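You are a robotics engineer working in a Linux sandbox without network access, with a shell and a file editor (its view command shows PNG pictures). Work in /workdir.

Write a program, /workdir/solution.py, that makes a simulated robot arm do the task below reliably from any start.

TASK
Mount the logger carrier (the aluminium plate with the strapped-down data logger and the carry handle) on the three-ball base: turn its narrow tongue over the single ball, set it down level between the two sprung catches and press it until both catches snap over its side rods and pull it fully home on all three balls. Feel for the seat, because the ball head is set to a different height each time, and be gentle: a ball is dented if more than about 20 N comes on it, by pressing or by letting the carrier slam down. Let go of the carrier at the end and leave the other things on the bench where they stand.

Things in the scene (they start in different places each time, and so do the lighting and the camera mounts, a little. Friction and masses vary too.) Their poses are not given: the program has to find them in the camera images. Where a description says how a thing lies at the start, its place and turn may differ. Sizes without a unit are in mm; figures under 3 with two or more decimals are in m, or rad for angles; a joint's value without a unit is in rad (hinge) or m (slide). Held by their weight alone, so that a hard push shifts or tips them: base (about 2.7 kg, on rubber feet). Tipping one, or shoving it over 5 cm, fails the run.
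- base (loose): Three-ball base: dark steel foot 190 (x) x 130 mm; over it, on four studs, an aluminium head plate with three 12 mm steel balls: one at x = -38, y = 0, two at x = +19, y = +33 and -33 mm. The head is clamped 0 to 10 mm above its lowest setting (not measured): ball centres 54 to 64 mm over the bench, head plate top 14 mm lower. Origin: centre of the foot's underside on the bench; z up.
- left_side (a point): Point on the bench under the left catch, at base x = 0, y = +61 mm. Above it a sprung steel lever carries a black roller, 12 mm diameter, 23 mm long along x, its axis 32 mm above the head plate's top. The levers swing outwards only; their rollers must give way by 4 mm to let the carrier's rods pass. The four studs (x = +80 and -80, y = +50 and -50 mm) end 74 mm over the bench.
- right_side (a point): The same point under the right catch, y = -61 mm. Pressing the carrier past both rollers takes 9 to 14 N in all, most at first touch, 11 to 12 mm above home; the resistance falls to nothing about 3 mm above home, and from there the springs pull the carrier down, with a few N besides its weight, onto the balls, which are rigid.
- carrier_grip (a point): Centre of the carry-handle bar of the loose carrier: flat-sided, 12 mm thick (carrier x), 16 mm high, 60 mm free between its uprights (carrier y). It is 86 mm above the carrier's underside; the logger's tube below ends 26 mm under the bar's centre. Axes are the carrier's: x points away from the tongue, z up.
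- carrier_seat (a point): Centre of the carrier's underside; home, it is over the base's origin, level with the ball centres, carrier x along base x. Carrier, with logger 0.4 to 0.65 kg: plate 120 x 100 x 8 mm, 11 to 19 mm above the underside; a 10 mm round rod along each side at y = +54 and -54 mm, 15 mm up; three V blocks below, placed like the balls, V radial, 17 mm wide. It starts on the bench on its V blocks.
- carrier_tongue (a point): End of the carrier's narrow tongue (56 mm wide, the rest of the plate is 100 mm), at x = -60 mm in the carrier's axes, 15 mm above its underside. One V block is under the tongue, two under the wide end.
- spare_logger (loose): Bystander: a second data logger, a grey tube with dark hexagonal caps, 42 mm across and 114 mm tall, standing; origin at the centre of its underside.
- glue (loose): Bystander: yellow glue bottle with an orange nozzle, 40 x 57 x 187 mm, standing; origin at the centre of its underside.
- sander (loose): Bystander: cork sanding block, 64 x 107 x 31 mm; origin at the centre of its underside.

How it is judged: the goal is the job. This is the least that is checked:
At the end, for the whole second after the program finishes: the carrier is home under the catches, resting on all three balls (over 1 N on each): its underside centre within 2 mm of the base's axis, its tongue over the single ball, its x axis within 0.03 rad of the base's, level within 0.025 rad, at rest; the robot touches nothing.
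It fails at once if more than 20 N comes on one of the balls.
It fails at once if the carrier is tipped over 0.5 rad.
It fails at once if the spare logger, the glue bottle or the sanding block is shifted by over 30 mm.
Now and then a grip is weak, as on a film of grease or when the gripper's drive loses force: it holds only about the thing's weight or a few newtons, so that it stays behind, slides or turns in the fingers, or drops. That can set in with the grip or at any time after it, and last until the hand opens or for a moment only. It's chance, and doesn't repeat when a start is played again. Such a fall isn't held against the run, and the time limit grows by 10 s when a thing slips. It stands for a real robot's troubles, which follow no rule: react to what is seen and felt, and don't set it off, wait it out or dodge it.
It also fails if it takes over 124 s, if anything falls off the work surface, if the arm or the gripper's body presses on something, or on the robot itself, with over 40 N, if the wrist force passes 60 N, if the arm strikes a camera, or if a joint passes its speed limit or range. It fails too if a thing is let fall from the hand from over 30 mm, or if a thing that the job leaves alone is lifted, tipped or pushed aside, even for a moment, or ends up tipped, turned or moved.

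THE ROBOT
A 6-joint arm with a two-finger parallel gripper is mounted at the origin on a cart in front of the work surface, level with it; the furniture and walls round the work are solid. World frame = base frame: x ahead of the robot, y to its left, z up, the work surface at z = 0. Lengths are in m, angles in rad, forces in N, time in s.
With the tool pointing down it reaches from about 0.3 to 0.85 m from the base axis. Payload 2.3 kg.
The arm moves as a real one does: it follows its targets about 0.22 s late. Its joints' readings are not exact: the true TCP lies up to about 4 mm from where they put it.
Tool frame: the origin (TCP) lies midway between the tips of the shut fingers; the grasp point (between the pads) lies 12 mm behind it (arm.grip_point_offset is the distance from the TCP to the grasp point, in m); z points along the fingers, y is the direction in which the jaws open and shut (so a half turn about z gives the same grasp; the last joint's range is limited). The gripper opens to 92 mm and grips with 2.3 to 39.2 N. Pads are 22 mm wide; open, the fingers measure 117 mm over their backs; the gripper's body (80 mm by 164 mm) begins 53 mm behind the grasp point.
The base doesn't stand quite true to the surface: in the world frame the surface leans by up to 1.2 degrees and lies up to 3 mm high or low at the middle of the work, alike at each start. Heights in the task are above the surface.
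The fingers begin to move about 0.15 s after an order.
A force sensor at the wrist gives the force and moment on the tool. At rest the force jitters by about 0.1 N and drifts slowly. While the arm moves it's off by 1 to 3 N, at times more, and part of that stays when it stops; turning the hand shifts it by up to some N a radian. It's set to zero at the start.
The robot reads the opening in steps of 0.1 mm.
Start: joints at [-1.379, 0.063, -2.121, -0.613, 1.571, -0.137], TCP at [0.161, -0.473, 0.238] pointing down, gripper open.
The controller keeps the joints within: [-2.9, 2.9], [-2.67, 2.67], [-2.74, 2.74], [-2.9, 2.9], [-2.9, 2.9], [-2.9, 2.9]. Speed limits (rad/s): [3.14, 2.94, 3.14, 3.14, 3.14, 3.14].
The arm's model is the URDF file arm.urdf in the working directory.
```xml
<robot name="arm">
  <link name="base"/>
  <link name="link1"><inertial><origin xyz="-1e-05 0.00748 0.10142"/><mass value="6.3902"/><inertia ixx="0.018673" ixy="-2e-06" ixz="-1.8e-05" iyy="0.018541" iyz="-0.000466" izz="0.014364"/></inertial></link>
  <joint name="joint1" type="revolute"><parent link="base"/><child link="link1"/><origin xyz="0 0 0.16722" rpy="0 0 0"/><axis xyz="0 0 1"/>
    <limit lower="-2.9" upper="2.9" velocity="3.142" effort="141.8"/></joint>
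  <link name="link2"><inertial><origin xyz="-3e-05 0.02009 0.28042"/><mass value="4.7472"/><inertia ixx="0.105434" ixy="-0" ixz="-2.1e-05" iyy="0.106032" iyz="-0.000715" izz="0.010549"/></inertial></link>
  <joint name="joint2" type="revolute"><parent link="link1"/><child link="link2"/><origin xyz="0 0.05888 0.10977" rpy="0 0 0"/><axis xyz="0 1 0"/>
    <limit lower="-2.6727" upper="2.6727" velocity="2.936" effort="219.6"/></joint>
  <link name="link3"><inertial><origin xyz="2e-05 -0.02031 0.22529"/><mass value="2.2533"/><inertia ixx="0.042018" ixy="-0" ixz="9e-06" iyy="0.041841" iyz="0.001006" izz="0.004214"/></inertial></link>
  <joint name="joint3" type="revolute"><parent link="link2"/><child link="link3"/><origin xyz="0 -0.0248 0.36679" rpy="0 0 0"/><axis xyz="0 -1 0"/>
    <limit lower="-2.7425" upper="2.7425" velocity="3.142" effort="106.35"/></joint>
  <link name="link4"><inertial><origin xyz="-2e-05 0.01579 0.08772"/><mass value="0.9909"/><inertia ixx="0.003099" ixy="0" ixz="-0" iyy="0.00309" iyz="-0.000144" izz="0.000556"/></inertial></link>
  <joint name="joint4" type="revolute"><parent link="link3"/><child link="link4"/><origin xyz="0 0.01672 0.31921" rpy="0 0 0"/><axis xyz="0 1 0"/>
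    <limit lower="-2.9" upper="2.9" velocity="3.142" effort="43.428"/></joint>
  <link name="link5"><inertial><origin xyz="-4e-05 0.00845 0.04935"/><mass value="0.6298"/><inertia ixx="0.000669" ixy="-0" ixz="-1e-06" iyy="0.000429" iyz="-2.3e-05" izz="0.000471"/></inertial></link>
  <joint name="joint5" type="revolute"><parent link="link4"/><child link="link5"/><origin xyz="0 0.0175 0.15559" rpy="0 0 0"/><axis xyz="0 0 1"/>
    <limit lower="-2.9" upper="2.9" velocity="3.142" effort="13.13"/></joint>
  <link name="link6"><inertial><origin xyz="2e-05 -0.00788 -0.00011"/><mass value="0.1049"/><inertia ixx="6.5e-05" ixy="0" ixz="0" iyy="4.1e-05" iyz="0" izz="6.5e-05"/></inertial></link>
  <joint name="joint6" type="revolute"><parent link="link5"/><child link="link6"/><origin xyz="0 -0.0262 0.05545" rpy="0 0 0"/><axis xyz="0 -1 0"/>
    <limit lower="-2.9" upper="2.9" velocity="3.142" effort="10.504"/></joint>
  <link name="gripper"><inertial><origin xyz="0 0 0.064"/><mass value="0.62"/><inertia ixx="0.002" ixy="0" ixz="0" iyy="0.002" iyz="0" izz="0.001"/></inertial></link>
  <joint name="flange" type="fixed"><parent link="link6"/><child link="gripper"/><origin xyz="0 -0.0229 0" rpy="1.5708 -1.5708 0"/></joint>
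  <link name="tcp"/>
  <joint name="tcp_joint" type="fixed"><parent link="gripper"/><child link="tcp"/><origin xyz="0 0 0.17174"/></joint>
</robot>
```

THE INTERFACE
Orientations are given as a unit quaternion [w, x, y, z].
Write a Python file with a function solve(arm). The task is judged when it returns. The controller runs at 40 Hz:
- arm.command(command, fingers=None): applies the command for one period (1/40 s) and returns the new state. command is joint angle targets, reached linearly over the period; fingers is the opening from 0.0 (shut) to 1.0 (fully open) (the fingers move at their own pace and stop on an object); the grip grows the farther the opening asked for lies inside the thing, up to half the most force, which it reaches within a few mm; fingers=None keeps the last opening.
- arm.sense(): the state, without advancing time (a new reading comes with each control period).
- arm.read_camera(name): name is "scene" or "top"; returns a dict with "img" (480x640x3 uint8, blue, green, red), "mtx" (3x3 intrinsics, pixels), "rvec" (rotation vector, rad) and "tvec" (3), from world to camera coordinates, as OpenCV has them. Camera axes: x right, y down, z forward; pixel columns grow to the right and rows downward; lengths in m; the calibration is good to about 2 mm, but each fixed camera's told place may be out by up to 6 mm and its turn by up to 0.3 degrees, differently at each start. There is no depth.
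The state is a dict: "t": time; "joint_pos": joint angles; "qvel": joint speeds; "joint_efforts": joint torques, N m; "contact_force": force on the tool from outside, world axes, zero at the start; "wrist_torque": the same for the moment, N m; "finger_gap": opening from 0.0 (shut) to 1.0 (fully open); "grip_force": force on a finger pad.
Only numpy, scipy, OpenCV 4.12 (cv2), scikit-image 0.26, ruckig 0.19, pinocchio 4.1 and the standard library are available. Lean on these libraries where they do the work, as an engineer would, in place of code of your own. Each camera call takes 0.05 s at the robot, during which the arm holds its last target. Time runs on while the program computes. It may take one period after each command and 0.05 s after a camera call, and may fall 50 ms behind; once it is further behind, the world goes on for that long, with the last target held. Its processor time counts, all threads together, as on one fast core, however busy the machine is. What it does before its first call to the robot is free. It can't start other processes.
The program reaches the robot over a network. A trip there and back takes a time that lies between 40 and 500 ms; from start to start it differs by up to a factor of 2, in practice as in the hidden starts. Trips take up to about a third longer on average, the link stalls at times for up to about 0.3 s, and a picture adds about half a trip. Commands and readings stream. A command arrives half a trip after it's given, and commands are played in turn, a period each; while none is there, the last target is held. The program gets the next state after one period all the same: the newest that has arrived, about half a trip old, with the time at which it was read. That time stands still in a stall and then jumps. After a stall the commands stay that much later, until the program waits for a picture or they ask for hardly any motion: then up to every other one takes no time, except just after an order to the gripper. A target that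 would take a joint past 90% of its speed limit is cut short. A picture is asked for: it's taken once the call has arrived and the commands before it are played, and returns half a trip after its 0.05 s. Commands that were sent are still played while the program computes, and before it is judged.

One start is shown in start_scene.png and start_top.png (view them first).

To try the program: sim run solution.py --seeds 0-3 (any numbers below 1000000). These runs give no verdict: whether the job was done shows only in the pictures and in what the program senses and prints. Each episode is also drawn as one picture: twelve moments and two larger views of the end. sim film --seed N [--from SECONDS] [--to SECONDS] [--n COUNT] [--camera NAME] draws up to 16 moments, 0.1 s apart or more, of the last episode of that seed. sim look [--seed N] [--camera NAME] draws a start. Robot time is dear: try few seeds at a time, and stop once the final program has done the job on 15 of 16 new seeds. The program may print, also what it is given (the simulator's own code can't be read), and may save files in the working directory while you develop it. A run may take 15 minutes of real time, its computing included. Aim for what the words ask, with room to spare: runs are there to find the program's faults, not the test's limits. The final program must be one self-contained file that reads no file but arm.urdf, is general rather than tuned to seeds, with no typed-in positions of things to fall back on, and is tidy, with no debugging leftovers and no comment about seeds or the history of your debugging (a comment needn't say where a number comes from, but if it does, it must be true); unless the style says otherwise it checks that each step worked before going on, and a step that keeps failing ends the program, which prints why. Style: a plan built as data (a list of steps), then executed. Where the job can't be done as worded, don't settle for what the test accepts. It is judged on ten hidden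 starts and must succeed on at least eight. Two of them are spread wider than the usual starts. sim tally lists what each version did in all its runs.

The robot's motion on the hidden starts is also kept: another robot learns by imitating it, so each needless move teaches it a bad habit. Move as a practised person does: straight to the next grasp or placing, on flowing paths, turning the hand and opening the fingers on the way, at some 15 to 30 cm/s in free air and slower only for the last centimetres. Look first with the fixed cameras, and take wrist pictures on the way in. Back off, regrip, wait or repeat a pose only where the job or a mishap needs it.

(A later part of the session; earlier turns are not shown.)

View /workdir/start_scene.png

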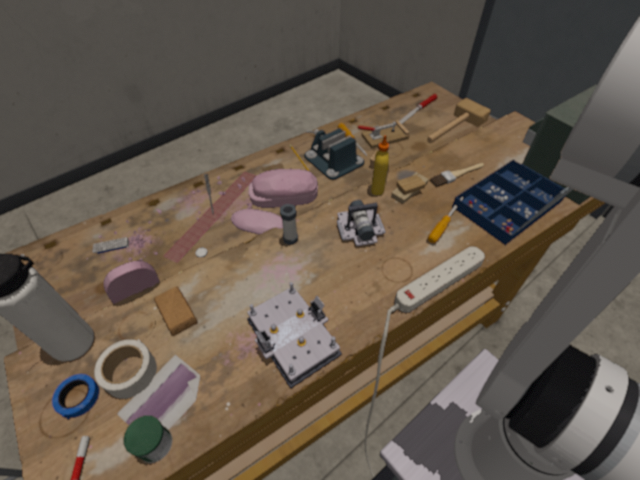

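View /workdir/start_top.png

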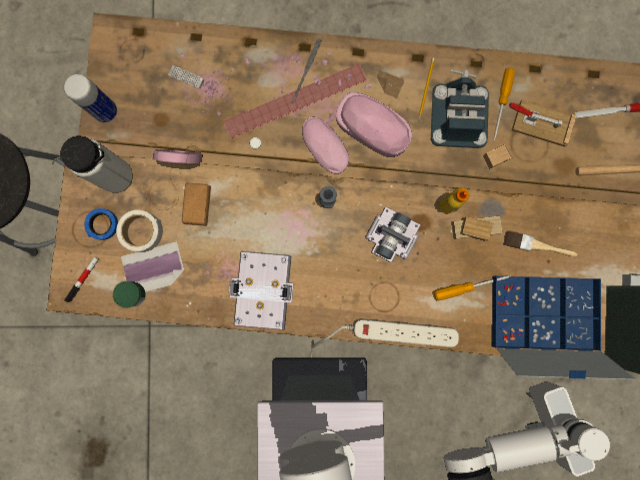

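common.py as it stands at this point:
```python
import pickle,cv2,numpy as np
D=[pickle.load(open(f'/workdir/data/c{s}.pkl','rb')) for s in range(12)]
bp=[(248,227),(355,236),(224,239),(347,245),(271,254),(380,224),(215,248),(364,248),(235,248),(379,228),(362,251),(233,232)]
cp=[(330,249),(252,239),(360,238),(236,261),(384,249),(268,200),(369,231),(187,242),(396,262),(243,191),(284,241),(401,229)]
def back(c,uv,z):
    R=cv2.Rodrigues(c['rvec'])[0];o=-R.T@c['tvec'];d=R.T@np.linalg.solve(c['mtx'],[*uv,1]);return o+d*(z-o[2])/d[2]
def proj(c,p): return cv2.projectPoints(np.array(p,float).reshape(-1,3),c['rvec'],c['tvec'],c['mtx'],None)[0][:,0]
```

```bash
cd /workdir; cat > vis.py <<'E'
from dataclasses import dataclass
import cv2
import numpy as np
from scipy.optimize import least_squares
from scipy.spatial.transform import Rotation
MM = 1e-3
cv2.setNumThreads(1)
#<<
# ---------------------------------------------------------------- geometry

def pose(xyz=(0, 0, 0), rotvec=(0, 0, 0)):
    T = np.eye(4)
    T[:3, :3] = cv2.Rodrigues(np.array(rotvec, float))[0]
    T[:3, 3] = xyz
    return T


def apply(T, points):
    return points @ T[:3, :3].T + T[:3, 3]


def yaw_of(T):
    return np.arctan2(T[1, 0], T[0, 0])


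BENCH = pose()


def on_bench(x, y, yaw, height=0.0, roll=0.0, pitch=0.0):
    """World pose of a frame given relative to the bench top."""
    return BENCH @ pose((x, y, height), (0, 0, yaw)) @ pose(rotvec=(roll, pitch, 0))


# ---------------------------------------------------------------- part models (mm)

METAL, DARK, BRASS = (255, 0, 0), (0, 255, 0), (0, 0, 255)  # one drawing channel each
TYPICAL_BGR = np.array([(200, 205, 210), (65, 65, 65), (60, 150, 190)], np.float32)
WOOD_BGR = np.array((90, 140, 180), np.float32)


def box(xs, ys, zs):
    return np.array([(x, y, z) for x in xs for y in ys for z in zs]) * MM


def disc(x, y, z, radius):
    turn = np.linspace(0, 2 * np.pi, 10, endpoint=False)
    return np.array([(x + radius * np.cos(a), y + radius * np.sin(a), z) for a in turn]) * MM


def rod(xs, y, z, radius):
    turn = np.linspace(0, 2 * np.pi, 12, endpoint=False)
    return np.array([(x, y + radius * np.cos(a), z + radius * np.sin(a))
                     for x in xs for a in turn]) * MM


@dataclass
class Model:
    name: str
    layers: list        # bottom to top, each a list of convex solids: (material, corners)
    holes: np.ndarray   # centres of the dark screw holes, the landmarks of the fine fit
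    radius: float       # reach of the part from its origin
    height: float       # usual height of its origin over the bench
    face: float         # mean height, over the origin, of what shows from above


CARRIER_HOLES = [(52, 42, 19), (52, -42, 19), (-26, 42, 19), (-26, -42, 19)]
CARRIER = Model(
    "carrier",
    [[(METAL, box((-32, 60), (-50, 50), (11, 19))), (METAL, box((-60, -32), (-28, 28), (11, 19)))]
     + [(METAL, rod((-32, 32), y, 15, 5)) for y in (-54, 54)],
     [(DARK, disc(*hole, 3.3)) for hole in CARRIER_HOLES]
     + [(DARK, box((-10, 10), (28 * s, 40 * s), (19, 22))) for s in (-1, 1)],
     [(METAL, rod((-37, 37), 0, 41, 19))]
     + [(DARK, rod((37 * s, 57 * s), 0, 41, 21)) for s in (-1, 1)]
     + [(DARK, box((-6, 6), (30 * s, 38 * s), (19, 63))) for s in (-1, 1)],
     [(DARK, box((-6, 6), (30 * s, 38 * s), (63, 80))) for s in (-1, 1)]
     + [(DARK, box((-6, 6), (-38, 38), (78, 94)))]],
    np.array(CARRIER_HOLES) * MM, radius=0.085, height=0.0, face=0.04)

# The base is modelled about the centre of its head plate's top.
HEAD_HOLES = [(s * x, y, 0) for s in (-1, 1) for x, y in ((56, -30), (62, 0), (56, 30))]
BALLS = [(-38, 0), (19, 33), (19, -33)]
HEAD = Model(
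    "base",
    [[(DARK, box((-95, 95), (-65, 65), (-42, -32)))],
     [(METAL, box((-91, 91), (-60, 60), (-6, 0))), (METAL, box((-23, 23), (-77, 77), (-6, 0)))],
     [(DARK, disc(*hole, 3.5)) for hole in HEAD_HOLES]
     + [(BRASS, disc(x, y, 4, 9.5)) for x, y in BALLS],
     [(METAL, disc(x, y, 14, 4)) for x, y in BALLS]
     + [(DARK, box((-16, 16), (56 * s, 73 * s), (0, 36))) for s in (-1, 1)]
     + [(DARK, box((x - 2, x + 2), (y - 2, y + 2), (0, 29))) for x in (-80, 80) for y in (-50, 50)]],
    np.array(HEAD_HOLES) * MM, radius=0.12, height=0.045, face=0.0)


# ---------------------------------------------------------------- vision

class Picture:
    """A camera image with its told calibration."""

    def __init__(self, camera, shot):
        self.camera = camera
        self.bgr = shot["img"].astype(np.float32)
        self.grey = self.bgr.mean(axis=2)
        self.K = shot["mtx"]
        self.from_world = pose(np.ravel(shot["tvec"]), np.ravel(shot["rvec"]))
        self.eye = np.linalg.inv(self.from_world)[:3, 3]

    def project(self, T, points, mount_error=np.eye(4)):
        rays = apply(mount_error @ self.from_world @ T, points) @ self.K.T
        return rays[..., :2] / rays[..., 2:]

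    def flatten(self, plane, step, size):
        """The image resampled on a grid in the xy plane of the given frame."""
        grid = self.K @ (self.from_world @ plane)[:3, [0, 1, 3]] @ np.diag([step, step, 1])
        return cv2.warpPerspective(cv2.GaussianBlur(self.bgr, (0, 0), 1.0), grid, size,
                                   flags=cv2.INTER_LINEAR | cv2.WARP_INVERSE_MAP,
                                   borderMode=cv2.BORDER_REPLICATE)

    def window(self, model, T, margin):
        """Corner and pixels of the image region round a model."""
        outline = self.project(T, np.vstack([c for layer in model.layers for _, c in layer]))
        corner = np.floor(outline.min(axis=0)) - margin
        size = (np.ceil(outline.max(axis=0)) + margin - corner).astype(int)
        return corner, cv2.getRectSubPix(self.bgr, tuple(size), tuple(corner + (size - 1) / 2))

    def draw(self, model, T, corner, shape, blur):
        eye = apply(np.linalg.inv(T), self.eye)
        return draw(model, lambda points: self.project(T, points) - corner, eye, shape, blur)


def draw(model, to_pixels, eye, shape, blur, fine=4):
    """The share of each pixel that each material covers, seen from eye (model axes)."""
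    solids = [solid for layer in model.layers
              for solid in sorted(layer, key=lambda s: (s[1].sum(axis=0) @ eye) / len(s[1]))]
    pixels = to_pixels(np.vstack([corners for _, corners in solids]))
    pixels = np.rint(((pixels + 0.5) * fine - 0.5) * 16).astype(np.int32)
    canvas = np.zeros((shape[0] * fine, shape[1] * fine, 3), np.uint8)
    for material, corners in solids:
        own, pixels = pixels[:len(corners)], pixels[len(corners):]
        cv2.fillConvexPoly(canvas, cv2.convexHull(own), material, shift=4)
    cover = cv2.resize(canvas, (shape[1], shape[0]), interpolation=cv2.INTER_AREA)
    return cv2.GaussianBlur(cover.astype(np.float32) / 255, (0, 0), blur)


def search(picture, model, count=2, step=0.005):
    """Likeliest (x, y, yaw) of a model anywhere in reach, by template matching from above."""
    near_right, size = np.array([0.15, -0.70]), (160, 280)
    flat = picture.flatten(on_bench(*near_right, 0, model.height + model.face), step, size)
    half = round(model.radius / step)
    found = []
    for yaw in np.radians(np.arange(0, 360, 12)):
        turn = pose(rotvec=(0, 0, yaw))
        cover = draw(model, lambda points: apply(turn, points)[:, :2] / step + half,
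                     np.array([0, 0, 1]), (2 * half + 1,) * 2, blur=0.7)
        template = WOOD_BGR + cover @ (TYPICAL_BGR - WOOD_BGR)
        _, score, _, at = cv2.minMaxLoc(cv2.matchTemplate(flat, template, cv2.TM_CCOEFF_NORMED))
        found.append((score, *(near_right + (np.array(at) + half) * step), yaw))
    places = []
    for _, x, y, yaw in sorted(found, reverse=True):
        if all(np.hypot(x - other[0], y - other[1]) > 0.03 for other in places):
            places.append((x, y, yaw))
    return places[:count]


def align(picture, model, place, start, steps, rounds=6):
    """Adjust the arguments of place() until the drawn model matches the picture.

    Colours are fitted to the picture, so the lighting does not matter. Returns the arguments
    and the share of the colour variance that the drawing explains.
    """
    values = np.array(start, float)
    corner, seen = picture.window(model, place(*values), margin=8)
    seen = cv2.GaussianBlur(seen, (0, 0), 0.8)

    def drawn(v):
        return picture.draw(model, place(*v), corner, seen.shape, blur=1.1)

    for _ in range(rounds):
        cover = drawn(values)
        near = cv2.dilate(cover.sum(axis=2), np.ones((5, 5))) > 0.3
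        mix = np.column_stack([cover[near], np.ones(near.sum())])
        colours = np.linalg.lstsq(mix, seen[near], rcond=None)[0]
        error = seen[near] - mix @ colours
        slopes = [((drawn(values + d) - drawn(values - d))[near] @ colours[:3]).ravel() / 2
                  for d in np.diag(steps)]
        change = np.linalg.lstsq(np.transpose(slopes), error.ravel(), rcond=None)[0]
        values += 1.3 * change * steps
        if np.abs(change).max() < 0.1:
            break
    return values, 1 - error.var(axis=0).sum() / seen[near].var(axis=0).sum()


def dark_spot(picture, near):
    """Sub-pixel centre of the small dark spot at about this pixel, or None."""
    centre = np.rint(near)
    patch = cv2.getRectSubPix(picture.grey, (7, 7), tuple(centre))
    v, u = np.mgrid[-3:4, -3:4]
    start = near - centre
    inside = np.hypot(u - start[0], v - start[1]) < 2.7
    u, v, shade = u[inside], v[inside], patch[inside] / patch[inside].max()

    def misfit(p):
        x, y, level, depth, width = p
        spot = np.exp(-((u - x) ** 2 + (v - y) ** 2) / (2 * width ** 2))
        return np.append(level - depth * spot - shade, 0.2 * (width - 1.1))

    fit = least_squares(misfit, [*start, 1, 0.5, 1.1], method="lm", max_nfev=120)
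    depth, scatter = fit.x[3], fit.fun.std()
    if depth > max(0.2, 7 * scatter) and np.linalg.norm(fit.x[:2] - start) < 1.5:
        return centre + fit.x[:2]
    return None


def find_holes(picture, model, T):
    """The holes that lie in clear view: their model points and their pixels."""
    corner, seen = picture.window(model, T, margin=3)
    dark = picture.draw(model, T, corner, seen.shape, blur=0.5)[:, :, 1].copy()
    points, pixels = [], []
    for hole, expected in zip(model.holes, picture.project(T, model.holes)):
        around = cv2.getRectSubPix(dark, (7, 7), tuple(expected - corner))
        if around[3, 3] > 0.5 and around.sum() - around[1:-1, 1:-1].sum() < 3:
            spot = dark_spot(picture, expected)
            spot = None if spot is None else dark_spot(picture, spot)
            if spot is not None:
                points.append(hole)
                pixels.append(spot)
    return np.reshape(points, (-1, 3)), np.reshape(pixels, (-1, 2))
#>>
E
cat > t1.py <<'E'
from common import *
from vis import *
import time
out=[];T={}
for s,d in enumerate(D):
    top,sc=Picture('top',d['top']),Picture('scene',d['scene']);o={}
    for m in (HEAD,CARRIER):
        t=time.process_time();c=search(top,m);t1=time.process_time()
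        pl=lambda x,y,a:on_bench(x,y,a,m.height)
        r=[align(top,m,pl,(x,y,a+f),(.0015,.0015,.025)) for x,y,a in c for f in(0,np.pi)]
        v,q=max(r,key=lambda a:a[1]);t2=time.process_time()
        v2,q2=align(sc,m,pl,v,(.0015,.0015,.025),12)
        h=find_holes(top,m,pl(*v));h2=find_holes(sc,m,pl(*v2))
        print(s,m.name,np.round([a[1] for a in r],2),v.round(3),((v2-v)*1e3).round(1),round(q2,2),len(h[0]),len(h2[0]),np.round([t1-t,t2-t1,time.process_time()-t2],2))
        o[m.name]=(v,v2,h,h2)
        for p,vv in((top,v),(sc,v2)):
            T.setdefault((m.name,p.camera),[]).append(cv2.warpPerspective(p.bgr,p.K@(p.from_world@pl(*vv)@pose((-.1,-.1,m.holes[0,2])))[:3,[0,1,3]]@np.diag([.00025,.00025,1]),(800,800),flags=cv2.INTER_CUBIC|cv2.WARP_INVERSE_MAP))
    out.append(o)
pickle.dump(out,open('data/det.pk','wb'))
I=[np.mean(v,0) for v in T.values()]
for i in I: i[::40,::4]=(0,0,255);i[::4,::40]=(0,0,255)
cv2.imwrite('avg.png',np.vstack([np.hstack(I[:2]),np.hstack(I[2:])]).clip(0,255).astype('u1'))
E
OMP_NUM_THREADS=1 python3 t1.py
```

View /workdir/avg.png

```text
0 base [0.85 0.78 0.11 0.11] [0.582 0.188 5.94 ] [-6.  -4.  -3.1] 0.88 6 5 [0.23 0.09 0.06]
0 carrier [0.6  0.52 0.24 0.22] [ 0.533 -0.018  3.552] [-10.7  -0.  -32.3] 0.57 2 2 [0.23 0.08 0.05]
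1 base [0.8  0.74 0.13 0.12] [ 0.526 -0.101  0.312] [ 2.6 -1.6  1.1] 0.82 6 6 [0.25 0.1  0.05]
1 carrier [0.57 0.55 0.21 0.23] [0.527 0.162 3.932] [  0.9  -3.4 -20.6] 0.38 2 0 [0.22 0.08 0.04]
2 base [0.76 0.68 0.11 0.11] [0.544 0.24  5.999] [-9.1  2.3 -3.3] 0.77 6 6 [0.23 0.09 0.07]
2 carrier [0.46 0.37 0.24 0.11] [ 0.54  -0.105  3.278] [-11.4   8.2 -26.5] 0.58 2 1 [0.23 0.08 0.08]
3 base [0.91 0.81 0.11 0.11] [ 0.517 -0.078  0.057] [0.5 9.6 1.6] 0.84 6 6 [0.23 0.1  0.07]
3 carrier [0.61 0.51 0.22 0.27] [0.482 0.206 2.988] [  0.1   7.7 -16.7] 0.66 2 2 [0.23 0.09 0.04]
4 base [0.87 0.76 0.37 0.36] [0.522 0.106 5.987] [ 3.6 -1.6  2.1] 0.9 6 6 [0.24 0.11 0.06]
4 carrier [0.72 0.55 0.14 0.09] [ 0.53  -0.181  2.414] [  6.   -2.5 -17.7] 0.71 4 0 [0.21 0.08 0.04]
5 base [0.86 0.79 0.37 0.37] [ 0.578 -0.166  6.129] [ 8.3 -0.9  9.2] 0.87 6 6 [0.24 0.1  0.06]
5 carrier [0.65 0.58 0.34 0.48] [0.646 0.118 1.707] [ 4.3  1.2 49.2] 0.52 4 1 [0.21 0.07 0.05]
6 base [0.84 0.77 0.43 0.43] [ 0.504  0.247 -0.081] [ 2.2  5.5 -9.6] 0.86 6 3 [0.24 0.1  0.05]
6 carrier [0.71 0.56 0.32 0.5 ] [ 0.556 -0.138  4.943] [ 4.2  3.7 23.7] 0.66 2 0 [0.21 0.07 0.05]
7 base [0.89 0.81 0.46 0.47] [ 0.506 -0.141  6.093] [-10.9   5.   -0.8] 0.88 6 6 [0.25 0.09 0.07]
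7 carrier [0.62 0.55 0.32 0.29] [0.53  0.297 1.429] [ -9.8   1.9 -16.7] 0.41 3 1 [0.21 0.07 0.05]
8 base [0.87 0.77 0.16 0.15] [0.529 0.196 0.202] [ 6.8  0.7 -2.8] 0.89 6 5 [0.22 0.09 0.06]
8 carrier [0.74 0.56 0.35 0.44] [ 0.479 -0.204  5.35 ] [  6.5   0.5 -12.9] 0.7 4 0 [0.2  0.09 0.05]
9 base [0.86 0.79 0.39 0.39] [ 0.573 -0.14   0.189] [-12.4   3.4  -2.8] 0.87 6 6 [0.24 0.09 0.06]
9 carrier [0.22 0.2  0.34 0.54] [ 0.547 -0.148  3.377] [   1.9  -17.4 -111.8] 0.29 0 0 [0.2  0.09 0.07]
10 base [0.88 0.81 0.21 0.21] [ 0.5   -0.13   0.072] [ 0.6 -1.1  1. ] 0.87 6 6 [0.24 0.11 0.06]
10 carrier [0.58 0.48 0.15 0.17] [0.53  0.063 0.282] [ -1.8  -0.  -31. ] 0.55 3 1 [0.22 0.08 0.04]
11 base [0.72 0.66 0.14 0.14] [0.571 0.216 5.954] [ 3.2 -0.6 -2.4] 0.75 6 5 [0.23 0.1  0.06]
11 carrier [0.46 0.36 0.19 0.06] [ 0.583 -0.207  2.776] [4.1 1.2 6.8] 0.6 2 0 [0.22 0.08 0.06]
```

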